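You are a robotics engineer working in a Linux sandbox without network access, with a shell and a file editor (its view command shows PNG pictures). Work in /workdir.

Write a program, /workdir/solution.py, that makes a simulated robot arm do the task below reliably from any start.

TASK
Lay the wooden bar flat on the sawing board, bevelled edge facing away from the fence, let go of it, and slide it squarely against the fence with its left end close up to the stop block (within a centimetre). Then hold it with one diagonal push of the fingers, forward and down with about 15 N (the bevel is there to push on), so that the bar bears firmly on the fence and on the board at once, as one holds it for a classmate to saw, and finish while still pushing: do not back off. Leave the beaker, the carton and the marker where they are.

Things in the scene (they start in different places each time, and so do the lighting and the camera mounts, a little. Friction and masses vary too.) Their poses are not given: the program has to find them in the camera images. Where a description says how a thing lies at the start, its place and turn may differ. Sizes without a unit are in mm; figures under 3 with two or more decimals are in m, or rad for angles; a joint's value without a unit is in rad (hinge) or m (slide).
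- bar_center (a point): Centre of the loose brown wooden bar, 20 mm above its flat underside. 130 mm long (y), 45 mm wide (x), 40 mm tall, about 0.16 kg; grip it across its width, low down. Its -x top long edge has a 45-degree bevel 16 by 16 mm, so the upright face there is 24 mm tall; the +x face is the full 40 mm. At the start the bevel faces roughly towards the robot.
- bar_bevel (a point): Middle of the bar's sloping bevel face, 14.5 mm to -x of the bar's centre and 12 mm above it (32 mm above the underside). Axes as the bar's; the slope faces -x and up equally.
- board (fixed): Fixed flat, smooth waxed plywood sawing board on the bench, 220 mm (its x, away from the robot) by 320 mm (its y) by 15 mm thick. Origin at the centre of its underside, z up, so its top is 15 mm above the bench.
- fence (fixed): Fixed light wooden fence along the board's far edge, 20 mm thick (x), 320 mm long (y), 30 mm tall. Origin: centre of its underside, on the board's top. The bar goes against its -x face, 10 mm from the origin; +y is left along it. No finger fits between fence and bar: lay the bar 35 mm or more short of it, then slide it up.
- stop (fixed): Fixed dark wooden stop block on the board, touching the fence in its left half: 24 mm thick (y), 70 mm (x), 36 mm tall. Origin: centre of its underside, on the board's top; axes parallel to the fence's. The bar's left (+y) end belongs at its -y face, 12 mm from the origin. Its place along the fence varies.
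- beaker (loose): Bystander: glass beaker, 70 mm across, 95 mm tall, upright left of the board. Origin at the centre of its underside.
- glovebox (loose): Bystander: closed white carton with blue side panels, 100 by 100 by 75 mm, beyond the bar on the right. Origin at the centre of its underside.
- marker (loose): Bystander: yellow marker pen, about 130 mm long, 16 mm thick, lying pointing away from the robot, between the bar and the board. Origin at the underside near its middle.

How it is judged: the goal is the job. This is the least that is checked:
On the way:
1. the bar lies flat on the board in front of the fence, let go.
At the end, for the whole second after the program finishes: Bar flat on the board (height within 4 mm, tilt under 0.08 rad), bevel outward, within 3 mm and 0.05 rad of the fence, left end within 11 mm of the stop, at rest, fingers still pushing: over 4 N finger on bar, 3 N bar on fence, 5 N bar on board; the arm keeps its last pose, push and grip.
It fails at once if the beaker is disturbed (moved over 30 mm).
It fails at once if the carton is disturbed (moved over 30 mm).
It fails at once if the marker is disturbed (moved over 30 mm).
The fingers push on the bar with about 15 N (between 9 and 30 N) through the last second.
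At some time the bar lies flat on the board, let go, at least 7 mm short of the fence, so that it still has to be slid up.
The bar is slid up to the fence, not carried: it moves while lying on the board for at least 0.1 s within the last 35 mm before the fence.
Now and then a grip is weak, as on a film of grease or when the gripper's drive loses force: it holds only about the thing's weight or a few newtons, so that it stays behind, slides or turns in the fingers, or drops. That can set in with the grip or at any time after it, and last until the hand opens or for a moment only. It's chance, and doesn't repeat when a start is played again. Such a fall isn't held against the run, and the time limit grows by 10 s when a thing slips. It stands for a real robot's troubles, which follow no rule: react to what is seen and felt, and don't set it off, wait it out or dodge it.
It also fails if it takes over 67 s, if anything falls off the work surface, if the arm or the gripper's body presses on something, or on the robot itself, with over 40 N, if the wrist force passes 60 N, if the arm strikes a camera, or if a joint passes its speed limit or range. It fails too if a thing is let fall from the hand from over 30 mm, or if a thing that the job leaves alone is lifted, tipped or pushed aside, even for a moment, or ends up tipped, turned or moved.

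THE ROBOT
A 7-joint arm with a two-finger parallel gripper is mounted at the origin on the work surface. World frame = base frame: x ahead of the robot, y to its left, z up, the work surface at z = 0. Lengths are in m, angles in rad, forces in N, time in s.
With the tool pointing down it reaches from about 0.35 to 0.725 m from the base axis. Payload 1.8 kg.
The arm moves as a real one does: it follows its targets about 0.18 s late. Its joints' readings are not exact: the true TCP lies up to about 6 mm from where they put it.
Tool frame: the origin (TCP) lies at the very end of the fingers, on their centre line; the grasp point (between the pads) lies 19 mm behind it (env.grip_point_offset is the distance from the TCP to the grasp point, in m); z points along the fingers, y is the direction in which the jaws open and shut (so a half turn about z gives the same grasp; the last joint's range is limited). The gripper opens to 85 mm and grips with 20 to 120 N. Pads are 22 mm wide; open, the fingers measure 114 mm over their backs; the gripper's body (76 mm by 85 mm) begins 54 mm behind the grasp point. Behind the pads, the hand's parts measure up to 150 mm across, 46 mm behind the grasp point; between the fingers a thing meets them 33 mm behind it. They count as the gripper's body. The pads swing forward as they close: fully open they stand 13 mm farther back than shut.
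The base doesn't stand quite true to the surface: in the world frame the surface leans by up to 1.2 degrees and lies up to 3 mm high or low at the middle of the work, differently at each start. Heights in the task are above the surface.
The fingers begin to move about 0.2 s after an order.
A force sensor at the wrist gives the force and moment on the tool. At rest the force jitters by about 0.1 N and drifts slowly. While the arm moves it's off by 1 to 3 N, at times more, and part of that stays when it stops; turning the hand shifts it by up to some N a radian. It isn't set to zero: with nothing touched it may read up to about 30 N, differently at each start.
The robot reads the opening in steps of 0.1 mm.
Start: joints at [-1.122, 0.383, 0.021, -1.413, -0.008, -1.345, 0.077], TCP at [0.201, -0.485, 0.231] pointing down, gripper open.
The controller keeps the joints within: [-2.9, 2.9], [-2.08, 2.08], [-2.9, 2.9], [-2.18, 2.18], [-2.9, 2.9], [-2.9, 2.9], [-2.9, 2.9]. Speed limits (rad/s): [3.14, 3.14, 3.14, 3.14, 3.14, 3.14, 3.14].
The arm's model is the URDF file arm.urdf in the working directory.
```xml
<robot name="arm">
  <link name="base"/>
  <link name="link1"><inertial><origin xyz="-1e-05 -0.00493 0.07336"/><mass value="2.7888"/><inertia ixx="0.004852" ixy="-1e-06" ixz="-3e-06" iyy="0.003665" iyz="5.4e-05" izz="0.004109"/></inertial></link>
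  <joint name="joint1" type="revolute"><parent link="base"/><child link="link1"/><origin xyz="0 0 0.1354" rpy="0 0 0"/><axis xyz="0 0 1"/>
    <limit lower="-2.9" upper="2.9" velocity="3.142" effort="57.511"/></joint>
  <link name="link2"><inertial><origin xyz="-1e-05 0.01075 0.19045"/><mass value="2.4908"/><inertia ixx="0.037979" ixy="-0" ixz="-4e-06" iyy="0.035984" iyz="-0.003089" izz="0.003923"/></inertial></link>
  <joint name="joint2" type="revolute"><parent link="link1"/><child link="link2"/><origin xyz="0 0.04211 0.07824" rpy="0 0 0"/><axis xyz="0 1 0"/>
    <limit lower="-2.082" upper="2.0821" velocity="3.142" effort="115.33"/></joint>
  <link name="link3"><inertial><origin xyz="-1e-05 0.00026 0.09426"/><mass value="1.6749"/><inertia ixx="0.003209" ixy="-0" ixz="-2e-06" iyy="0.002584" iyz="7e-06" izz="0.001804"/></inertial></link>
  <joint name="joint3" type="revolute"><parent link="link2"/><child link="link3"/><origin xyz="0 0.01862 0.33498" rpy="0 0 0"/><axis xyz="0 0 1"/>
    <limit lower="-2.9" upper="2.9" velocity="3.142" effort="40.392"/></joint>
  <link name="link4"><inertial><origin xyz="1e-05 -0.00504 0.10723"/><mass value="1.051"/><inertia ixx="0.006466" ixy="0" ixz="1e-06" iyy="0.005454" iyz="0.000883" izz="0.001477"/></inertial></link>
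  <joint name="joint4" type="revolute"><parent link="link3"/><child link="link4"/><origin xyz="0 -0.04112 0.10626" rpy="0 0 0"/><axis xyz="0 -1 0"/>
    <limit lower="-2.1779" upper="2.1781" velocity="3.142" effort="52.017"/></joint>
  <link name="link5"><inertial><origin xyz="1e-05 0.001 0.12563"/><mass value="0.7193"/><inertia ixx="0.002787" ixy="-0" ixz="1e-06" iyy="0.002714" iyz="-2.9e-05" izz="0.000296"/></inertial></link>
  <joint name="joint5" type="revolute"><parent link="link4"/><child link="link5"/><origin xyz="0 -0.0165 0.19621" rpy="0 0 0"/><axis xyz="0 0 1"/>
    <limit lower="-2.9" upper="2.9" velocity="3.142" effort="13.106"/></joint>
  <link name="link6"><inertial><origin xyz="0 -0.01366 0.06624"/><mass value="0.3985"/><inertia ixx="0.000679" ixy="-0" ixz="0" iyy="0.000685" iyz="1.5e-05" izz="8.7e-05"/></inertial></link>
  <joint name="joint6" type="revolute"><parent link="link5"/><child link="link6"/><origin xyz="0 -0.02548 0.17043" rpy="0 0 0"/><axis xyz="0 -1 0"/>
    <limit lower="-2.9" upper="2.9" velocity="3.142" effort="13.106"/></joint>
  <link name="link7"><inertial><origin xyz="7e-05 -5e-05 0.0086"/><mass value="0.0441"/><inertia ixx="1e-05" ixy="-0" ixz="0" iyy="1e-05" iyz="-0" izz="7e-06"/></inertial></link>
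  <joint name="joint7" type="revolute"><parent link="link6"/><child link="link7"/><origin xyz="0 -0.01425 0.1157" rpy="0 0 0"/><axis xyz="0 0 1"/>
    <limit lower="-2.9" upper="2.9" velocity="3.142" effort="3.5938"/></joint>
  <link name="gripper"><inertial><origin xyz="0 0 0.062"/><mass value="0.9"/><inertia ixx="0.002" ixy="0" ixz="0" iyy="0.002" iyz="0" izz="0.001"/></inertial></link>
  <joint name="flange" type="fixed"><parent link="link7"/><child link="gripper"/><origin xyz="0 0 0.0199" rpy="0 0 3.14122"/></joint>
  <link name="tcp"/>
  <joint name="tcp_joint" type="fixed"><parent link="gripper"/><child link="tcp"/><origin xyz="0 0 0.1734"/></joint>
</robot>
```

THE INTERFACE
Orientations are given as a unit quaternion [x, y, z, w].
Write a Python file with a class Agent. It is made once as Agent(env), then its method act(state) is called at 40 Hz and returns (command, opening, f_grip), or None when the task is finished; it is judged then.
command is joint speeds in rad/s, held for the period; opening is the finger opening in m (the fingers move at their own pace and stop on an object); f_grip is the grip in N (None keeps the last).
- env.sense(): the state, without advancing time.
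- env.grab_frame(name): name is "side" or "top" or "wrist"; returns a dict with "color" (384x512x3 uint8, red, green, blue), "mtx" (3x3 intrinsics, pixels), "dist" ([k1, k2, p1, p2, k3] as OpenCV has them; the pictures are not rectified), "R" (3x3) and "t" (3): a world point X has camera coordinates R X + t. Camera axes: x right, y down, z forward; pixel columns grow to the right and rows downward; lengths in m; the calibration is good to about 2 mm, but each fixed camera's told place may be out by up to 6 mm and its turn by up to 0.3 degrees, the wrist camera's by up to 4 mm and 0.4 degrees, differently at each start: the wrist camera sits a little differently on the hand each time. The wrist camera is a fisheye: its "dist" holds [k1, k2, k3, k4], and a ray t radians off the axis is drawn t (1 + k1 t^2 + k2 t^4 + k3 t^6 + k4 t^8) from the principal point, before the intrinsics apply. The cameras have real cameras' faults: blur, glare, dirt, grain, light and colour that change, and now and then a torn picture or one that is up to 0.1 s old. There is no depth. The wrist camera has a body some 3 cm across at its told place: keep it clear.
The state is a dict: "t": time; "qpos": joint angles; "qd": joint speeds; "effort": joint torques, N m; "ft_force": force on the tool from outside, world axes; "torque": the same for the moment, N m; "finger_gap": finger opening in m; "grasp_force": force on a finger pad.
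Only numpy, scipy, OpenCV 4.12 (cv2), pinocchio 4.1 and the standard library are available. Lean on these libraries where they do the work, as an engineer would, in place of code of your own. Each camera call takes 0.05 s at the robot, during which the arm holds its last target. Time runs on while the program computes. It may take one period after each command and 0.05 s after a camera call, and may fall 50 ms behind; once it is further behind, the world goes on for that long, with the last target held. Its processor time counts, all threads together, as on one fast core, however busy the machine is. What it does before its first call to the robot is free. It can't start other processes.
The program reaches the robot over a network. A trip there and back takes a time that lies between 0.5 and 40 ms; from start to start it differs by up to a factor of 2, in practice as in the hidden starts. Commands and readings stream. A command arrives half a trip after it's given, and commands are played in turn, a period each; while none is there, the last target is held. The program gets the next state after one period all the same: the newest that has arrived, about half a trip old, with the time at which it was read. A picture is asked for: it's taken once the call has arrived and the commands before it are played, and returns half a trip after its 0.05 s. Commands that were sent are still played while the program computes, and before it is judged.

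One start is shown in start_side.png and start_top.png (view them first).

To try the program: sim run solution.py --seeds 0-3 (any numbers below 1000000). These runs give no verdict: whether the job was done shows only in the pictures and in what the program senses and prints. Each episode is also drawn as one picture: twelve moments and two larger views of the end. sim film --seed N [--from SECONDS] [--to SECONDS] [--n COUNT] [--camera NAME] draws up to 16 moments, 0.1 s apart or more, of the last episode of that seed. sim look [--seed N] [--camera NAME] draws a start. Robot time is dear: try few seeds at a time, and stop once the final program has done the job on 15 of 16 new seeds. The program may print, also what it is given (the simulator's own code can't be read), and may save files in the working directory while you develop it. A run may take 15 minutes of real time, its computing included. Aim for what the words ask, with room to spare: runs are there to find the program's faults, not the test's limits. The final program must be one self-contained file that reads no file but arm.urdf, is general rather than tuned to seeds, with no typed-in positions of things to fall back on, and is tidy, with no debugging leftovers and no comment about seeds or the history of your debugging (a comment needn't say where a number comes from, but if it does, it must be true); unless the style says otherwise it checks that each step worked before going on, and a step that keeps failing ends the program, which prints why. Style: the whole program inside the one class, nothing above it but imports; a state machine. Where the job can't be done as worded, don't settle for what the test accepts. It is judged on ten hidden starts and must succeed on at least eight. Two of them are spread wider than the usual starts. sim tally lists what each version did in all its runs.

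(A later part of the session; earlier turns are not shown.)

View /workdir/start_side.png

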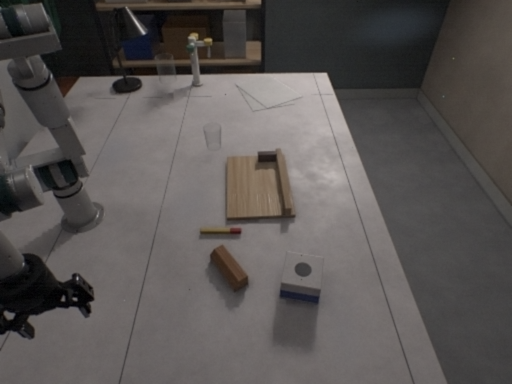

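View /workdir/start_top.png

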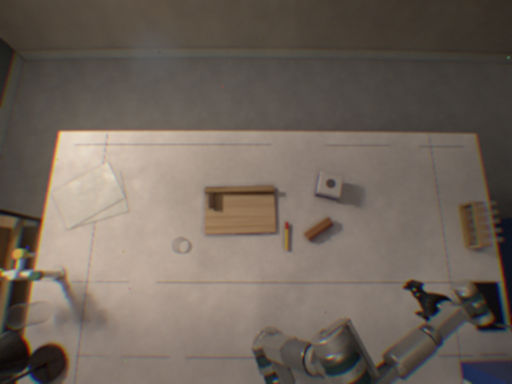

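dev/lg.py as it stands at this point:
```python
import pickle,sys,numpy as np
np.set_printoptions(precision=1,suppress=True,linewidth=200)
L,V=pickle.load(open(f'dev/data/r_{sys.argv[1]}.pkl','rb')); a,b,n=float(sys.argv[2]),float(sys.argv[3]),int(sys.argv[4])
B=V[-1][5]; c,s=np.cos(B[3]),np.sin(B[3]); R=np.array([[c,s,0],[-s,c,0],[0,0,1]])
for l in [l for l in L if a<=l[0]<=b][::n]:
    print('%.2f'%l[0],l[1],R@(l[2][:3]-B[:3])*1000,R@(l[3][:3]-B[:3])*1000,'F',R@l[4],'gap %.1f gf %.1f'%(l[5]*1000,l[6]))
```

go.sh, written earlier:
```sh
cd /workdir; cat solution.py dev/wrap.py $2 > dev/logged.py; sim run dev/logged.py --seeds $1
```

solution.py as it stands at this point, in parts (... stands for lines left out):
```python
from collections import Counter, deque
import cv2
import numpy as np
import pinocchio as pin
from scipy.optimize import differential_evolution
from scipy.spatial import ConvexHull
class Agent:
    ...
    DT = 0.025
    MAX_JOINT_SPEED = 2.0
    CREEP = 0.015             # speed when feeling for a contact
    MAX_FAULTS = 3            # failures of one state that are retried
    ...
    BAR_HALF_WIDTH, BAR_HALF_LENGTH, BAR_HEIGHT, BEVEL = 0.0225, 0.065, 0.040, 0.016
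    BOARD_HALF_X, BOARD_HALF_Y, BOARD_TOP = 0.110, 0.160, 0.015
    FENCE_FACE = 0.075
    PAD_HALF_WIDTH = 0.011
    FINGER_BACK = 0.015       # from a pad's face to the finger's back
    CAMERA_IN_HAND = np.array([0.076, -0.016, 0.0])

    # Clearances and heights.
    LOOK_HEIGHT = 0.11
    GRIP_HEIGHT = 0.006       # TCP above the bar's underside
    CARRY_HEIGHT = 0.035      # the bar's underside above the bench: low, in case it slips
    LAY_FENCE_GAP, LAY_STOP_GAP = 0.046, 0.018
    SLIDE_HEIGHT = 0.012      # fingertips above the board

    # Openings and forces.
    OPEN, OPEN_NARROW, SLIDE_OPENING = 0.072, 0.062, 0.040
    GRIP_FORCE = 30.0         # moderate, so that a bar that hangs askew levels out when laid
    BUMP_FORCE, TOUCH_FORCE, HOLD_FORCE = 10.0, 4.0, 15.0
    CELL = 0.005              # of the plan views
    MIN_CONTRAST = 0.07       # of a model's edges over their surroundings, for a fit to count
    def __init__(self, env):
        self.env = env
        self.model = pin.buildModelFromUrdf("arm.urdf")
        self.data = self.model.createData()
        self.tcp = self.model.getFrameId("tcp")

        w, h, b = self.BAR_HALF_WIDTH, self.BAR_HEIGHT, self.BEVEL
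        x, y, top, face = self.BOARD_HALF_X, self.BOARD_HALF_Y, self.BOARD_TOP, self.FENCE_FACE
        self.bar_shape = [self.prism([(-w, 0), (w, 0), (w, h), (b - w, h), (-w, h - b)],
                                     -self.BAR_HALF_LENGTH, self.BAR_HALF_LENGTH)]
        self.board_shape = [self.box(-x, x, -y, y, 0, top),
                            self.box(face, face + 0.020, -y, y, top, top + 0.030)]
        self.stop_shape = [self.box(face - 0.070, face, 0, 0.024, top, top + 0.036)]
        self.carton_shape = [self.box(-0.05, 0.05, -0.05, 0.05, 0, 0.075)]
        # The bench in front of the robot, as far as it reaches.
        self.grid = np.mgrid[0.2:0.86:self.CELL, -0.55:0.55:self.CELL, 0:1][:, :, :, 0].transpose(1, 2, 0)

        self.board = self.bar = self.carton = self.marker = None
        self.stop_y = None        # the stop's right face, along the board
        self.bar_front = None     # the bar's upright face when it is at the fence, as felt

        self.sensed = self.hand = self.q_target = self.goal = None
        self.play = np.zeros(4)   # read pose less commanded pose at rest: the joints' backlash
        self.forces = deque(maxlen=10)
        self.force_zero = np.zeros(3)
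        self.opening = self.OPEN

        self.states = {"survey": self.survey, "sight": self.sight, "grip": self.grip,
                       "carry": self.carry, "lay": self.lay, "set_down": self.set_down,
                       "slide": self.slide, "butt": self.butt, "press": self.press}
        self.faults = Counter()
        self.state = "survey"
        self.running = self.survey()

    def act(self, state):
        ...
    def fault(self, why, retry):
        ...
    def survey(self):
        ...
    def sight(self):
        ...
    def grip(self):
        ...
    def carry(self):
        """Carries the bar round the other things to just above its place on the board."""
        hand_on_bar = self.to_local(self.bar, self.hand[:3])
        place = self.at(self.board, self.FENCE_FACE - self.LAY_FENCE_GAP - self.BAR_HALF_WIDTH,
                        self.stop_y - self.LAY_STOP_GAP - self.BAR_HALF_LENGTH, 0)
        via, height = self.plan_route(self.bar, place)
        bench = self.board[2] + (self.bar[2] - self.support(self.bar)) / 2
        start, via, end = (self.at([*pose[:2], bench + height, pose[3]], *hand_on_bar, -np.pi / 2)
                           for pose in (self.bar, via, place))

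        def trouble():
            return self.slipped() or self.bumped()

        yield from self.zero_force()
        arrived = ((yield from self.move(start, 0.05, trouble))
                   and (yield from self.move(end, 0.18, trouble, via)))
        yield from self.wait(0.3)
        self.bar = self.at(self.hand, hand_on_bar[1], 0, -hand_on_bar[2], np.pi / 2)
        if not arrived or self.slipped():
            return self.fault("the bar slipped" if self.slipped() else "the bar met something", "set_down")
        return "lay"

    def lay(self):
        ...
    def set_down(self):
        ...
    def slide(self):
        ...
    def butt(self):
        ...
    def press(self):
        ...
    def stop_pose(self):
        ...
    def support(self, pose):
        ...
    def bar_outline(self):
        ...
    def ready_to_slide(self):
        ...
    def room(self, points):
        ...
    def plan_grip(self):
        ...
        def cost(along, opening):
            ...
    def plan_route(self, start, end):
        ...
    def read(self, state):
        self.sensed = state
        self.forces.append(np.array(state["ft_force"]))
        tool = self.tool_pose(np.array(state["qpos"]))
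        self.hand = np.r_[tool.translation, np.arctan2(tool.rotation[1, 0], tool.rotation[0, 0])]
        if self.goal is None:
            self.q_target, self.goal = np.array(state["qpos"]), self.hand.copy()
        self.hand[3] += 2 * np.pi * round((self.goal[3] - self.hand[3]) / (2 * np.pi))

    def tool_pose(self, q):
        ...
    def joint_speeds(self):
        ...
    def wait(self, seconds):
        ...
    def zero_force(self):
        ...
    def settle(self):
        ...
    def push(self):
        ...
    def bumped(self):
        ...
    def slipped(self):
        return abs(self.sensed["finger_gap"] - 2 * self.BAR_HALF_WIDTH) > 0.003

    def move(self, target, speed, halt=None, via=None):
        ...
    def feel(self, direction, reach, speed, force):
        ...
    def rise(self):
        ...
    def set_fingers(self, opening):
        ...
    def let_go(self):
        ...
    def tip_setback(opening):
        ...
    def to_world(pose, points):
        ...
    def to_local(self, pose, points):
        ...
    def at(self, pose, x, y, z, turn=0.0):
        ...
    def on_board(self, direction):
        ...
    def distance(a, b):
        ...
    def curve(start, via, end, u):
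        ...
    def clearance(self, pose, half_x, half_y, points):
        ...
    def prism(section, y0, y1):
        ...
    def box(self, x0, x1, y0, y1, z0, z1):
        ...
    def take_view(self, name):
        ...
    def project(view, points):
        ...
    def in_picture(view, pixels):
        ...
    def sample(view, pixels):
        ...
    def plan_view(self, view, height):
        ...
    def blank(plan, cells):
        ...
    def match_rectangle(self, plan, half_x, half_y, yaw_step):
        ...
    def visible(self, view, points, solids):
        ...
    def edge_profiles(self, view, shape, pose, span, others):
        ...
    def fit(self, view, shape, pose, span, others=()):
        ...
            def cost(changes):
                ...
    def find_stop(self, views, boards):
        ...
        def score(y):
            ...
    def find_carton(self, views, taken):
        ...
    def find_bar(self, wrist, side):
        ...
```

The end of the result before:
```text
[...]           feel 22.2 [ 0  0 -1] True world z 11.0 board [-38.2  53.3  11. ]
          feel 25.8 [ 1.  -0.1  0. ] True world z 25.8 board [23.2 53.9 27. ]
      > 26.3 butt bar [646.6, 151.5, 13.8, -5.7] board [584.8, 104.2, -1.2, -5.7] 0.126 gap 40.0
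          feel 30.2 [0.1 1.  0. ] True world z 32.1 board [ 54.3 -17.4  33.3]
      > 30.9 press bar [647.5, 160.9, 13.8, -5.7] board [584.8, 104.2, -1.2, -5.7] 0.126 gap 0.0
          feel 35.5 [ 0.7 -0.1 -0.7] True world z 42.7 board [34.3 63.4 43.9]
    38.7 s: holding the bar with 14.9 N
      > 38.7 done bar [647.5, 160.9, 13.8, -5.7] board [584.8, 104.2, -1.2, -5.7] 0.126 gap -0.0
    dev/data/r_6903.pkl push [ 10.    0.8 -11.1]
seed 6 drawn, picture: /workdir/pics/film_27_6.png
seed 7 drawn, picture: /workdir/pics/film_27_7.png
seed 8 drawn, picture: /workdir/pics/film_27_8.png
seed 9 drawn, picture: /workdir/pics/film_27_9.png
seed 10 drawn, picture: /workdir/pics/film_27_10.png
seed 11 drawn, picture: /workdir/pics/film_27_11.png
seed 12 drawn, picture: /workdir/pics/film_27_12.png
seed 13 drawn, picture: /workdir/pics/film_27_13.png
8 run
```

```bash
cd /workdir; python dev/lg.py 1885 8 14.5 5; cat > dev/drop.py <<'E'

_L = Agent
class Agent(_L):
    t0=None
    def act(s, st):
        key = abs(int(s.V[1][2]['t'][0]*1e6))%10000 if len(s.V)>1 else None
        trig = PLAN.get(key)
        if s.t0 is None and s.state=='carry' and trig is not None and s.to_local(s.board,s.hand[:3])[1]>trig:
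            s.t0=st['t']; print('      DROP at %.1f'%st['t'], s.pp(s.hand))
        loose = s.t0 is not None and st['t']<s.t0+(1.0 if trig<-.9 else .25)
        if s.t0 is not None and st['finger_gap']>.045 and s.state=='carry': st=dict(st,finger_gap=.0445)
        r=super().act(st)
        return (r[0],.048,r[2]) if r and loose else r
E
(cat dev/drop.py; echo "PLAN={5148:-1,1039:-.29,5668:-.22,9908:-.13}") > dev/d1.py; sh dev/go.sh 2-5 dev/d1.py | cut -c1-170
```

```text
8.00 grip [-271.4 -432.9    7.8] [-270.6 -428.4    6.7] F [-0.4  0.4 -0.6] gap 44.6 gf 32.2
8.12 carry [-271.9 -432.4    7.8] [-270.6 -428.4    6.7] F [0.4 0.1 1.3] gap 44.6 gf 32.2
8.25 carry [-271.9 -432.4    7.7] [-270.6 -428.4    6.7] F [0.3 0.6 1.5] gap 44.6 gf 32.2
8.38 carry [-271.9 -432.4    7.7] [-270.7 -428.4    8.2] F [-0.1  0.1  0.3] gap 44.6 gf 32.2
8.50 carry [-271.7 -432.5    8.8] [-270.7 -428.3   15.2] F [-0.1 -0.4  0.8] gap 44.6 gf 32.2
8.62 carry [-271.7 -432.6   13.3] [-270.7 -428.1   26.2] F [ 0.  -0.2  0.1] gap 44.6 gf 32.2
8.75 carry [-271.8 -433.    22.1] [-270.8 -428.    36.2] F [-0.4 -0.9  0.7] gap 44.6 gf 32.2
8.88 carry [-271.8 -433.2   32.1] [-270.8 -428.    40.8] F [-0.6 -0.6  0.9] gap 44.6 gf 32.2
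9.00 carry [-271.7 -433.    39.2] [-270.8 -428.    41.2] F [-1.   0.2  0.2] gap 44.6 gf 32.2
9.12 carry [-271.9 -432.8   41.8] [-270.2 -427.5   41.2] F [-0.3  0.4 -0. ] gap 44.6 gf 32.2
9.25 carry [-272.  -432.7   42.4] [-267.9 -425.5   41.2] F [-0.2 -0.2  0.4] gap 44.6 gf 32.2
9.38 carry [-270.9 -431.8   42.7] [-263.1 -421.4   41.2] F [-0.3 -0.2 -0. ] gap 44.6 gf 32.2
9.50 carry [-267. -429.   43.] [-255.4 -414.6   41.2] F [ 0.7 -1.   0.9] gap 44.6 gf 32.2
9.62 carry [-260.  -424.    43.5] [-244.4 -404.6   41.2] F [-0.2 -0.4 -0.3] gap 44.6 gf 32.2
9.75 carry [-249.9 -416.5   44. ] [-230.4 -391.    41.2] F [ 0.3  0.3 -0.5] gap 44.6 gf 32.2
9.88 carry [-237.8 -404.2   43.6] [-213.5 -373.5   41.2] F [-0.7  0.2 -0.2] gap 44.6 gf 32.2
10.00 carry [-222.5 -388.9   43.4] [-194.4 -352.2   41.2] F [-0.3  0.6  0.2] gap 44.6 gf 32.2
10.12 carry [-204.4 -370.    43.4] [-173.5 -326.9   41.2] F [ 0.3 -0.2  0.2] gap 44.6 gf 32.2
10.25 carry [-184.3 -347.1   43.5] [-151.5 -298.    41.2] F [-1.2  0.3 -0.1] gap 44.6 gf 17.2
10.38 carry [-163.  -320.1   43.3] [-129.2 -265.9   41.2] F [-1.5  0.   2. ] gap 43.8 gf 35.8
10.50 carry [-141.8 -289.2   43.6] [-107.2 -231.3   41.2] F [ 0.3 -0.   1.7] gap 43.8 gf 35.8
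10.62 carry [-119.4 -256.4   44.6] [ -86.2 -195.3   41.2] F [-0.6  0.2 -0.4] gap 43.8 gf 35.8
10.75 carry [ -97.5 -221.2   44.7] [ -66.6 -158.9   41.2] F [-0.6  0.5  0.2] gap 43.8 gf 35.8
10.88 carry [ -76.8 -185.1   44.7] [ -48.9 -123.5   41.2] F [ 0.4 -0.2  1.1] gap 43.8 gf 35.8
11.00 carry [ -57.7 -148.7   44.7] [-33.4 -90.5  41.2] F [ 1.  -0.2  0.7] gap 43.8 gf 35.8
11.12 carry [ -40.7 -112.8   44.8] [-20.4 -61.   41.2] F [-0.1  2.   1.5] gap 43.8 gf 35.8
11.25 carry [-26.2 -78.6  44.6] [-10.  -36.1  41.2] F [ 0.2 -0.2  0.1] gap 43.8 gf 35.8
11.38 carry [-14.4 -51.4  44.7] [ -2.1 -16.6  41.2] F [-0.9  3.3  0.5] gap 43.8 gf 35.8
11.50 carry [ -5.3 -28.3  44.7] [ 3.4 -2.6 41.2] F [-1.5  1.6  0.5] gap 43.8 gf 35.8
11.62 carry [  2.  -11.7  44.2] [ 6.7  6.1 41.2] F [-1.4  0.9  0. ] gap 43.8 gf 35.8
11.75 carry [ 7.  -1.5 43.6] [ 8.3 10.2 41.2] F [-0.9  1.9 -0. ] gap 43.8 gf 35.8
11.88 carry [ 9.9  4.4 43.1] [ 8.7 11.3 41.2] F [-0.6  2.  -0.2] gap 43.8 gf 35.8
12.00 carry [11.2  7.  43. ] [ 8.7 11.3 41.2] F [-1.2  2.   0.2] gap 43.8 gf 35.8
12.12 carry [11.7  7.6 42.9] [ 8.7 11.3 41.2] F [-0.5  2.2  0.5] gap 43.8 gf 35.8
12.25 lay [11.9  7.6 43. ] [ 8.7 11.3 41.2] F [-0.5  2.3  0.4] gap 43.8 gf 35.8
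12.38 lay [11.9  7.5 43. ] [ 8.7 11.3 41.2] F [-0.6  2.2  0.2] gap 43.8 gf 35.8
12.50 lay [12.   7.6 43. ] [ 8.7 11.3 41.2] F [-0.7  2.4  0.2] gap 43.8 gf 35.8
12.62 lay [12.   7.6 43. ] [ 8.7 11.3 41.2] F [-0.6  2.3  0.3] gap 43.8 gf 35.8
12.75 lay [12.   7.7 43. ] [ 8.7 11.3 40.8] F [-0.1  0.   0. ] gap 43.8 gf 35.8
12.88 lay [11.9  7.6 42.9] [ 8.7 11.3 38.9] F [-0.1  0.1 -0.1] gap 43.8 gf 35.8
13.00 lay [12.1  7.7 42. ] [ 8.7 11.3 37. ] F [-0.1  0.1  0.3] gap 43.8 gf 35.8
13.12 lay [13.   7.8 40.7] [ 8.7 11.3 35.2] F [-0.3 -0.1  0.4] gap 43.8 gf 35.8
13.25 lay [13.9  8.  39.3] [ 8.7 11.3 33.3] F [-0.2 -0.3  0.6] gap 43.8 gf 35.8
13.38 lay [13.4  7.9 37.1] [ 8.7 11.3 31.4] F [-0.1 -0.4  0.1] gap 43.8 gf 35.8
13.50 lay [12.7  7.9 34.8] [ 8.7 11.3 29.5] F [-0.1  0.1 -0.1] gap 43.8 gf 35.8
13.62 lay [13.1  7.6 33.6] [ 8.7 11.3 27.7] F [-0.2  0.1 -3.6] gap 43.8 gf 36.3
13.75 lay [12.9  6.7 31.7] [ 8.7 11.3 25.8] F [ 0.1 -0.2 -4.2] gap 43.8 gf 35.9
13.88 lay [12.9  6.3 30.9] [ 8.7 11.3 27.4] F [  1.2  -0.9 -10.6] gap 43.8 gf 37.1
14.00 lay [13.   6.2 30.9] [ 8.7 11.3 27.4] F [  1.9   0.  -12.1] gap 43.8 gf 37.1
14.12 lay [12.6  7.  28.8] [ 8.7 11.3 27.4] F [ 0.3 -0.9 -1.3] gap 53.4 gf 0.0
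14.25 lay [12.4  6.7 28.8] [ 8.7 11.3 27.4] F [-0.6 -0.2 -1.9] gap 62.0 gf 0.0
14.38 sight [12.1  6.8 28.9] [ 8.7 11.3 28.3] F [-0.6 -0.4 -2. ] gap 62.0 gf 0.0
14.50 sight [11.5  6.8 28.9] [ 8.7 11.3 40. ] F [-0.7 -0.2 -1.8] gap 62.0 gf 0.0
seed 2: ran (48.93 s, 1.16 s of it while the program computed)
  peaks (forces smoothed over 0.04 s; joint_speed as a share of its limit): {'wrist_N': 14.72, 'joint_speed': 0.57}
  printed:
      > 0.0 survey bar None board None None gap 85.3
      > 0.1 sight bar [572.5, -235.3, -3.5, 11.1] board [619.9, 98.9, -0.0, -11.0] 0.108 gap 85.3
          find_bar [561.5, -237.7, -16.7, 11.0] 0.26 prior [572.5, -235.3, -3.5, 11.1]
      > 3.2 grip bar [561.5, -237.7, 0.0, 11.0] board [619.9, 98.9, -0.0, -11.0] 0.108 gap 72.0
          feel 8.3 [ 0  0 -1] True world z -16.3 board [   7.1 -343.1  -16.3]
      > 9.1 carry bar [560.6, -239.0, -7.6, 11.1] board [619.9, 98.9, -0.0, -11.0] 0.108 gap 44.5
          DROP at 9.2 [560.6, -239.0, -1.6, -78.9]
    10.7 s, carry: the bar slipped; trying again
      > 10.7 sight bar [560.8, -238.4, 0.0, 11.1] board [619.9, 98.9, -0.0, -11.0] 0.108 gap 0.0
          find_bar [559.6, -240.0, -13.3, 10.2] 0.25 prior [560.8, -238.4, 0.0, 11.1]
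      > 12.1 grip bar [559.6, -240.0, 0.0, 10.2] board [619.9, 98.9, -0.0, -11.0] 0.108 gap 72.0
          feel 17.2 [ 0  0 -1] True world z -16.3 board [   5.7 -345.9  -16.3]
      > 18.1 carry bar [558.8, -241.5, -7.5, 9.8] board [619.9, 98.9, -0.0, -11.0] 0.108 gap 44.5
      > 21.5 lay bar [634.8, 122.7, 31.5, -11.0] board [619.9, 98.9, -0.0, -11.0] 0.108 gap 44.5
          feel 23.5 [ 0  0 -1] True world z 18.4 board [10.8 25.8 18.4]
      > 24.0 sight bar [634.8, 122.7, 15.0, -11.0] board [619.9, 98.9, -0.0, -11.0] 0.108 gap 62.0
          find_bar [637.6, 128.1, 7.1, -11.5] 0.28 prior [634.8, 122.7, 15.0, -11.0]
      > 25.6 slide bar [637.6, 128.1, 15.0, -11.5] board [611.7, 99.0, -0.0, -11.6] 0.108 gap 72.0
          feel 31.0 [ 0  0 -1] True world z 11.1 board [-31.9  34.   11.1]
          feel 34.2 [ 1.  -0.2  0. ] True world z 25.7 board [20.2 34.5 26.7]
      > 34.7 butt bar [671.0, 121.3, 14.0, -11.6] board [611.7, 99.0, -1.0, -11.6] 0.108 gap 40.0
          feel 38.2 [0.2 1.  0. ] True world z 32.2 board [ 51.6 -43.6  33.2]
      > 38.9 press bar [671.5, 123.8, 14.0, -11.6] board [611.7, 99.0, -1.0, -11.6] 0.108 gap 0.0
          feel 43.4 [ 0.7 -0.1 -0.7] True world z 43.2 board [30.4 37.3 44.2]
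    47.2 s: holding the bar with 14.4 N
      > 47.2 done bar [671.5, 123.8, 14.0, -11.6] board [611.7, 99.0, -1.0, -11.6] 0.108 gap -0.0
    dev/data/r_5148.pkl push [  9.7   0.9 -10.6]
seed 3: ran (49.96 s, 1.27 s of it while the program computed)
  peaks (forces smoothed over 0.04 s; joint_speed as a share of its limit): {'wrist_N': 14.5, 'joint_speed': 0.6}
  printed:
      > 0.0 survey bar None board None None gap 85.3
      > 0.1 sight bar [405.3, -277.2, -3.3, 21.3] board [619.1, 50.5, -0.0, 3.9] 0.066 gap 85.3
          find_bar [400.7, -276.1, -16.5, 21.2] 0.26 prior [405.3, -277.2, -3.3, 21.3]
      > 2.7 grip bar [400.7, -276.1, 0.0, 21.2] board [619.1, 50.5, -0.0, 3.9] 0.066 gap 72.0
          feel 7.9 [ 0  0 -1] True world z -17.9 board [-240.5 -312.6  -17.9]
      > 8.7 carry bar [400.2, -277.6, -9.0, 21.7] board [619.1, 50.5, -0.0, 3.9] 0.066 gap 44.3
          DROP at 10.9 [466.6, -249.8, 37.1, -78.0]
    11.7 s, carry: the bar slipped; trying again
      > 11.7 sight bar [563.7, -133.5, 0.0, 4.4] board [619.1, 50.5, -0.0, 3.9] 0.066 gap 0.0
          find_bar [547.9, -181.8, -11.7, 4.9] 0.27 prior [563.7, -133.5, 0.0, 4.4]
          find_bar [548.5, -186.3, -13.3, 4.9] 0.27 prior [547.9, -181.8, 0.0, 4.9]
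      > 14.3 grip bar [548.5, -186.3, 0.0, 4.9] board [619.1, 50.5, -0.0, 3.9] 0.066 gap 72.0
          feel 19.4 [ 0  0 -1] True world z -15.2 board [ -86.7 -232.5  -15.2]
      > 20.3 carry bar [548.3, -187.1, -6.5, 4.8] board [619.1, 50.5, -0.0, 3.9] 0.066 gap 44.3
      > 22.9 lay bar [628.1, 33.5, 32.1, 3.7] board [619.1, 50.5, -0.0, 3.9] 0.066 gap 44.3
          feel 25.1 [ 0  0 -1] True world z 16.7 board [  8.5 -17.4  16.7]
      > 25.6 sight bar [628.1, 33.5, 15.0, 3.7] board [619.1, 50.5, -0.0, 3.9] 0.066 gap 62.0
          find_bar [631.3, 33.9, 5.6, 4.5] 0.30 prior [628.1, 33.5, 15.0, 3.7]
      > 27.2 slide bar [631.3, 33.9, 15.0, 4.5] board [617.6, 47.3, -0.0, 3.6] 0.066 gap 72.0
          feel 32.9 [ 0  0 -1] True world z 8.3 board [-38.7 -14.1   8.3]
          feel 36.0 [1.  0.1 0. ] True world z 23.3 board [ 16.6 -14.8  27.1]
      > 36.5 butt bar [668.4, 36.2, 11.1, 3.6] board [617.6, 47.3, -3.9, 3.6] 0.066 gap 40.0
          feel 41.0 [-0.1  1.   0. ] True world z 30.3 board [ 45.6 -73.7  34.2]
      > 41.7 press bar [667.1, 56.7, 11.1, 3.6] board [617.6, 47.3, -3.9, 3.6] 0.066 gap 0.0
          feel 46.3 [ 0.7  0.  -0.7] True world z 41.0 board [25.6  7.4 44.9]
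    48.2 s: holding the bar with 14.7 N
      > 48.2 done bar [667.1, 56.7, 11.1, 3.6] board [617.6, 47.3, -3.9, 3.6] 0.066 gap 0.0
    dev/data/r_1039.pkl push [ 10.1  -0.  -10.7]
seed 4: ran (51.9 s, 1.35 s of it while the program computed)
  peaks (forces smoothed over 0.04 s; joint_speed as a share of its limit): {'wrist_N': 28.77, 'joint_speed': 0.58}
  printed:
      > 0.0 survey bar None board None None gap 85.3
      > 0.1 sight bar [499.8, -317.3, -3.4, 6.6] board [607.8, 149.9, 0.0, -11.9] 0.093 gap 85.3
          find_bar [500.0, -323.9, -16.6, 6.2] 0.26 prior [499.8, -317.3, -3.4, 6.6]
      > 2.9 grip bar [500.0, -323.9, 0.0, 6.2] board [607.8, 149.9, 0.0, -11.9] 0.093 gap 72.0
          feel 7.3 [ 0  0 -1] True world z -6.4 board [  -8.  -486.8   -6.4]
      > 8.2 carry bar [499.2, -325.0, 2.5, 6.7] board [607.8, 149.9, 0.0, -11.9] 0.093 gap 44.6
          DROP at 10.7 [556.1, -57.6, 43.8, -87.8]
    11.5 s, carry: the bar slipped; trying again
      > 11.5 set_down bar [606.1, 102.6, 45.9, -4.6] board [607.8, 149.9, 0.0, -11.9] 0.093 gap 27.7
          feel 12.1 [ 0  0 -1] True world z 51.7 board [  7.9 -46.8  51.7]
      > 12.8 sight bar [606.1, 102.6, 15.0, -4.6] board [607.8, 149.9, 0.0, -11.9] 0.093 gap 62.0
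          find_bar [599.7, 51.6, 1.7, -6.9] 0.24 prior [606.1, 102.6, 15.0, -4.6]
          find_bar [600.1, 49.2, 1.7, -6.9] 0.23 prior [599.7, 51.6, 15.0, -6.9]
      > 15.4 grip bar [600.1, 49.2, 15.0, -6.9] board [608.3, 142.6, 0.0, -11.5] 0.093 gap 72.0
          feel 19.2 [ 0  0 -1] False world z 20.6 board [ 11.4 -95.6  20.6]
      > 19.7 carry bar [601.0, 46.8, 14.4, -6.8] board [608.3, 142.6, 0.0, -11.5] 0.093 gap 44.8
      > 21.9 lay bar [615.2, 151.1, 35.2, -11.2] board [608.3, 142.6, 0.0, -11.5] 0.093 gap 44.8
          feel 24.1 [ 0  0 -1] True world z 19.6 board [ 7.2 10.7 19.6]
      > 24.6 sight bar [615.2, 151.1, 15.0, -11.2] board [608.3, 142.6, 0.0, -11.5] 0.093 gap 62.0
          find_bar [621.6, 158.5, 12.1, -10.4] 0.22 prior [615.2, 151.1, 15.0, -11.2]
      > 26.2 slide bar [621.6, 158.5, 15.0, -10.4] board [607.6, 145.0, 0.0, -11.0] 0.093 gap 72.0
          feel 31.6 [ 0  0 -1] True world z 12.3 board [-40.2  15.7  12.3]
          feel 35.0 [ 1.  -0.2  0. ] True world z 27.1 board [19.8 17.  26.9]
      > 35.5 butt bar [662.9, 150.5, 15.2, -11.0] board [607.6, 145.0, 0.2, -11.0] 0.093 gap 40.0
          feel 40.0 [0.2 1.  0. ] True world z 33.5 board [ 52.1 -43.8  33.3]
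      > 40.7 press bar [666.8, 170.4, 15.2, -11.0] board [607.6, 145.0, 0.2, -11.0] 0.093 gap 0.0
          feel 45.4 [ 0.7 -0.1 -0.7] True world z 44.4 board [31.2 37.3 44.2]
    50.1 s: holding the bar with 15.0 N
      > 50.1 done bar [666.8, 170.4, 15.2, -11.0] board [607.6, 145.0, 0.2, -11.0] 0.093 gap 0.0
    dev/data/r_5668.pkl push [  9.9   0.7 -11.3]
seed 5: ran (50.7 s, 1.38 s of it while the program computed)
  peaks (forces smoothed over 0.04 s; joint_speed as a share of its limit): {'wrist_N': 15.36, 'joint_speed': 0.59}
  printed:
      > 0.0 survey bar None board None None gap 85.3
      > 0.1 sight bar [431.8, -307.6, -3.4, -0.0] board [591.3, 20.6, 0.0, -5.8] 0.129 gap 85.3
          find_bar [428.1, -314.6, -13.2, -0.2] 0.26 prior [431.8, -307.6, -3.4, -0.0]
      > 2.8 grip bar [428.1, -314.6, 0.0, -0.2] board [591.3, 20.6, 0.0, -5.8] 0.129 gap 72.0
          feel 8.0 [ 0  0 -1] True world z -17.9 board [-128.8 -351.2  -17.9]
      > 8.8 carry bar [426.8, -315.5, -9.2, 0.2] board [591.3, 20.6, 0.0, -5.8] 0.129 gap 44.5
          DROP at 11.2 [526.7, -102.8, 38.4, -91.5]
    12.1 s, carry: the bar slipped; trying again
      > 12.1 set_down bar [598.1, 40.5, 38.3, -3.7] board [591.3, 20.6, 0.0, -5.8] 0.129 gap 33.4
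          feel 12.8 [ 0  0 -1] True world z 44.2 board [ 4.9 20.5 44.2]
      > 13.3 sight bar [598.1, 40.5, 15.0, -3.7] board [591.3, 20.6, 0.0, -5.8] 0.129 gap 62.0
          find_bar [587.8, -2.9, 28.2, -4.9] 0.18 prior [598.1, 40.5, 15.0, -3.7]
          find_bar [592.1, -3.5, 1.7, -3.4] 0.21 prior [587.8, -2.9, 15.0, -4.9]
      > 16.0 grip bar [592.1, -3.5, 15.0, -3.4] board [586.2, 17.8, 0.0, -5.7] 0.129 gap 72.0
          feel 20.9 [ 0  0 -1] True world z 2.3 board [  8.5 -21.2   2.3]
      > 21.7 carry bar [592.4, -4.1, 10.8, -2.6] board [586.2, 17.8, 0.0, -5.7] 0.129 gap 44.6
      > 23.6 lay bar [597.2, 62.6, 33.2, -5.5] board [586.2, 17.8, 0.0, -5.7] 0.129 gap 44.6
          feel 25.8 [ 0  0 -1] True world z 17.8 board [ 7.6 46.4 17.8]
      > 26.3 sight bar [597.2, 62.6, 15.0, -5.5] board [586.2, 17.8, 0.0, -5.7] 0.129 gap 62.0
          find_bar [598.6, 66.2, 5.8, -6.5] 0.20 prior [597.2, 62.6, 15.0, -5.5]
      > 27.9 slide bar [598.6, 66.2, 15.0, -6.5] board [589.9, 24.7, 0.0, -5.8] 0.129 gap 72.0
          feel 33.4 [ 0  0 -1] True world z 10.3 board [-47.   42.5  10.3]
          feel 36.9 [ 1.  -0.1  0. ] True world z 25.3 board [19.8 41.9 27.1]
      > 37.4 butt bar [647.1, 61.3, 13.2, -5.8] board [589.9, 24.7, -1.8, -5.8] 0.129 gap 40.0
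          feel 41.5 [0.1 1.  0. ] True world z 31.7 board [ 51.4 -19.7  33.4]
      > 42.2 press bar [649.0, 79.3, 13.2, -5.8] board [589.9, 24.7, -1.8, -5.8] 0.129 gap 0.0
          feel 46.8 [ 0.7 -0.1 -0.7] True world z 42.5 board [30.3 60.9 44.3]
    48.9 s: holding the bar with 15.1 N
      > 48.9 done bar [649.0, 79.3, 13.2, -5.8] board [589.9, 24.7, -1.8, -5.8] 0.129 gap -0.0
    dev/data/r_9908.pkl push [ 10.1   1.  -11.2]
seed 2 drawn, picture: /workdir/pics/film_31_2.png
seed 3 drawn, picture: /workdir/pics/film_31_3.png
seed 4 drawn, picture: /workdir/pics/film_31_4.png
seed 5 drawn, picture: /workdir/pics/film_31_5.png
4 run
```

```bash
cd /workdir; python - <<'E'
s=open('solution.py').read()
def R(a,b,n=1):
    global s
    assert s.count(a)>=1,a
    s=s.replace(a,b)
R("CARRY_HEIGHT = 0.035 ","CARRY_HEIGHT = 0.042 ")
R("self.move(end, 0.18, trouble, via)","self.move(end, 0.11, trouble, via)")
R("""        return abs(self.sensed["finger_gap"] - 2 * self.BAR_HALF_WIDTH) > 0.003
""","""        \"\"\"Whether the fingers have lost the bar's upright faces, or their force on them.\"\"\"
        return (abs(self.sensed["finger_gap"] - 2 * self.BAR_HALF_WIDTH) > 0.003
                or max(self.pad_forces) < self.GRIP_FORCE / 4)
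""")
R("""        self.forces = deque(maxlen=10)
""","""        self.forces, self.pad_forces = deque(maxlen=10), deque(maxlen=8)
""")
R("""        tool = self.tool_pose(np.array(state["qpos"]))
""","""        self.pad_forces.append(state["grasp_force"])
        tool = self.tool_pose(np.array(state["qpos"]))
""")
open('solution.py','w').write(s)
E
cat > dev/sv.py <<'E'

_L = Agent
class Agent(_L):
    def sight(s):
        print('   carton',s.pp(s.carton),'marker',s.pp(s.marker),'C',np.round(s.C,2))
        _p.dump((s.V,s.board,s.stop_y,s.bar,s.carton,s.marker),open('dev/data/s_%04d.pkl'%(abs(int(s.V[1][2]['t'][0]*1e6))%10000),'wb'))
        return 'done'
        yield
    C=()
    def fit(s,*a):
        r=super().fit(*a); s.C+=(r[1],); return r
    def act(s,st): return _Base.act(s,st)
E
sh dev/go.sh 100-139 dev/sv.py | grep -v -e peaks -e printed -e drawn -e ': ran'| cut -c1-170
```

```text
       carton [738.1, -236.9, -2.4, -0.1] marker [390.0, -155.0, 0.0, -15.5] C [0.2  0.14 0.22 0.26 0.16 0.09 0.05]
       carton [699.6, -295.1, -2.5, 4.1] marker [370.0, -110.0, 0.0, 14.3] C [0.24 0.17 0.23 0.24 0.17 0.15 0.05]
       carton [743.9, -297.0, -2.6, -13.3] marker [455.0, -110.0, 0.0, -15.5] C [0.27 0.16 0.24 0.27 0.16 0.04 0.15]
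       carton [682.4, -347.5, -0.1, 0.6] marker [370.0, -165.0, 0.0, -0.6] C [0.19 0.14 0.25 0.27 0.19 0.1  0.06]
       carton [666.0, -328.2, -2.4, 62.6] marker [420.0, -155.0, 0.0, 14.3] C [0.26 0.15 0.22 0.26 0.06 0.07 0.13]
       carton [730.6, -244.6, -2.1, 3.7] marker [410.0, -105.0, 0.0, 14.3] C [0.27 0.17 0.23 0.28 0.16 0.12 0.05]
       carton [642.6, -307.0, -2.6, 75.3] marker [360.0, -160.0, 0.0, 14.3] C [0.23 0.15 0.19 0.26 0.14 0.04 0.15]
       carton [688.2, -242.9, -2.5, 80.0] marker [405.0, -140.0, 0.0, -8.1] C [0.23 0.17 0.25 0.34 0.16 0.05 0.17]
       carton [671.1, -268.9, -2.0, 7.5] marker [425.0, -125.0, 0.0, 14.3] C [0.26 0.19 0.22 0.23 0.17 0.16 0.06]
       carton [695.3, -267.6, -2.1, 5.5] marker [460.0, -185.0, 0.0, -0.6] C [0.25 0.15 0.17 0.26 0.15 0.14 0.05]
       carton [722.3, -260.0, -2.4, -3.7] marker [300.0, 10.0, 0.0, 36.6] C [0.27 0.19 0.22 0.22 0.17 0.06 0.13]
       carton [712.7, -234.1, -1.6, -14.9] marker [450.0, -165.0, 0.0, -0.6] C [0.22 0.18 0.2  0.29 0.16 0.04 0.15]
       carton [715.1, -299.8, 2.1, 23.5] marker [375.0, -20.0, 0.0, -0.6] C [0.22 0.14 0.24 0.25 0.13 0.15 0.07]
       carton [725.3, -327.1, -2.4, -4.3] marker [355.0, -95.0, 0.0, -8.1] C [0.25 0.2  0.21 0.29 0.17 0.04 0.15]
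       carton [664.8, -213.2, -2.2, 75.3] marker [365.0, -190.0, 0.0, -8.1] C [0.23 0.16 0.23 0.26 0.16 0.03 0.17]
       carton [711.0, -266.0, -2.1, -8.8] marker [420.0, -130.0, 0.0, 21.7] C [0.2  0.15 0.21 0.29 0.15 0.05 0.14]
       carton [750.4, -284.2, 0.4, -2.3] marker [405.0, -95.0, 0.0, 29.2] C [0.21 0.15 0.2  0.19 0.15 0.04 0.06]
       carton [732.0, -326.8, -1.5, 1.4] marker [405.0, -105.0, 0.0, -8.1] C [0.24 0.15 0.21 0.23 0.16 0.12 0.05]
       carton [872.1, -112.5, -2.3, 2.9] marker [410.0, -75.0, 0.0, 14.3] C [0.21 0.19 0.2  0.23 0.16 0.13 0.05]
       carton [708.5, -267.5, -2.5, 73.0] marker [465.0, -120.0, 0.0, -15.5] C [0.24 0.14 0.25 0.2  0.15 0.04 0.15]
       carton [660.3, -330.1, -2.4, 69.2] marker [375.0, -150.0, 0.0, -8.1] C [0.21 0.19 0.21 0.2  0.16 0.05 0.19]
       carton [674.0, -273.9, -2.5, 2.7] marker [370.0, -110.0, 0.0, 6.8] C [0.25 0.17 0.23 0.24 0.15 0.11 0.08]
       carton [669.5, -240.6, -1.5, 29.4] marker [395.0, -155.0, 0.0, -0.6] C [0.23 0.15 0.2  0.18 0.08 0.13 0.08]
       carton [682.4, -305.7, -2.4, 11.6] marker [295.0, -255.0, 0.0, -15.5] C [0.2  0.12 0.18 0.21 0.12 0.12 0.07]
       carton [680.5, -260.7, -1.9, -6.4] marker [435.0, -160.0, 0.0, 6.8] C [0.25 0.2  0.23 0.22 0.13 0.03 0.13]
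       carton [689.0, -307.5, -2.5, -1.2] marker [410.0, -155.0, 0.0, -0.6] C [0.24 0.13 0.23 0.2  0.18 0.1  0.13]
       carton [802.1, -113.2, 2.3, 35.0] marker [380.0, -20.0, 0.0, 36.6] C [0.23 0.2  0.25 0.25 0.08 0.14 0.12]
       carton [677.7, -272.8, -2.4, 71.7] marker [410.0, -115.0, 0.0, -0.6] C [0.22 0.16 0.19 0.2  0.16 0.02 0.17]
       carton [727.4, -208.3, -2.3, 2.3] marker [405.0, -145.0, 0.0, -0.6] C [0.26 0.19 0.22 0.24 0.16 0.12 0.08]
       carton [726.4, -290.2, -2.1, -14.6] marker [390.0, -115.0, 0.0, 14.3] C [0.23 0.19 0.18 0.21 0.14 0.03 0.14]
       carton [652.9, -293.3, -1.6, 1.0] marker [370.0, -185.0, 0.0, -15.5] C [0.21 0.17 0.21 0.26 0.19 0.08 0.08]
       carton [679.0, -318.7, -1.5, 11.8] marker [430.0, -175.0, 0.0, -0.6] C [0.27 0.17 0.18 0.23 0.11 0.11 0.04]
       carton [707.4, -229.9, -2.5, 6.7] marker [425.0, -125.0, 0.0, -0.6] C [0.24 0.17 0.22 0.2  0.17 0.13 0.06]
       carton [712.8, -273.8, 0.9, 7.3] marker [390.0, -155.0, 0.0, 6.8] C [0.22 0.15 0.22 0.26 0.15 0.15 0.05]
       carton [693.1, -327.5, -2.5, -1.5] marker [465.0, -100.0, 0.0, 14.3] C [0.21 0.14 0.23 0.2  0.12 0.04 0.06]
       carton [664.7, -261.1, -2.4, -0.5] marker [430.0, -100.0, 0.0, 14.3] C [0.22 0.17 0.22 0.22 0.21 0.08 0.09]
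       carton [727.8, -218.1, -2.5, -2.6] marker [385.0, -120.0, 0.0, -15.5] C [0.25 0.17 0.26 0.27 0.17 0.09 0.14]
       carton [760.1, -132.7, -2.4, 17.5] marker [360.0, -100.0, 0.0, -8.1] C [0.19 0.15 0.22 0.24 0.16 0.17 0.07]
       carton [714.7, -168.7, -1.1, 10.2] marker [380.0, -125.0, 0.0, 6.8] C [0.23 0.19 0.23 0.24 0.15 0.15 0.05]
       carton [679.9, -245.5, -1.1, 14.9] marker [440.0, -140.0, 0.0, -23.0] C [0.21 0.17 0.21 0.22 0.17 0.18 0.05]
40 run
```

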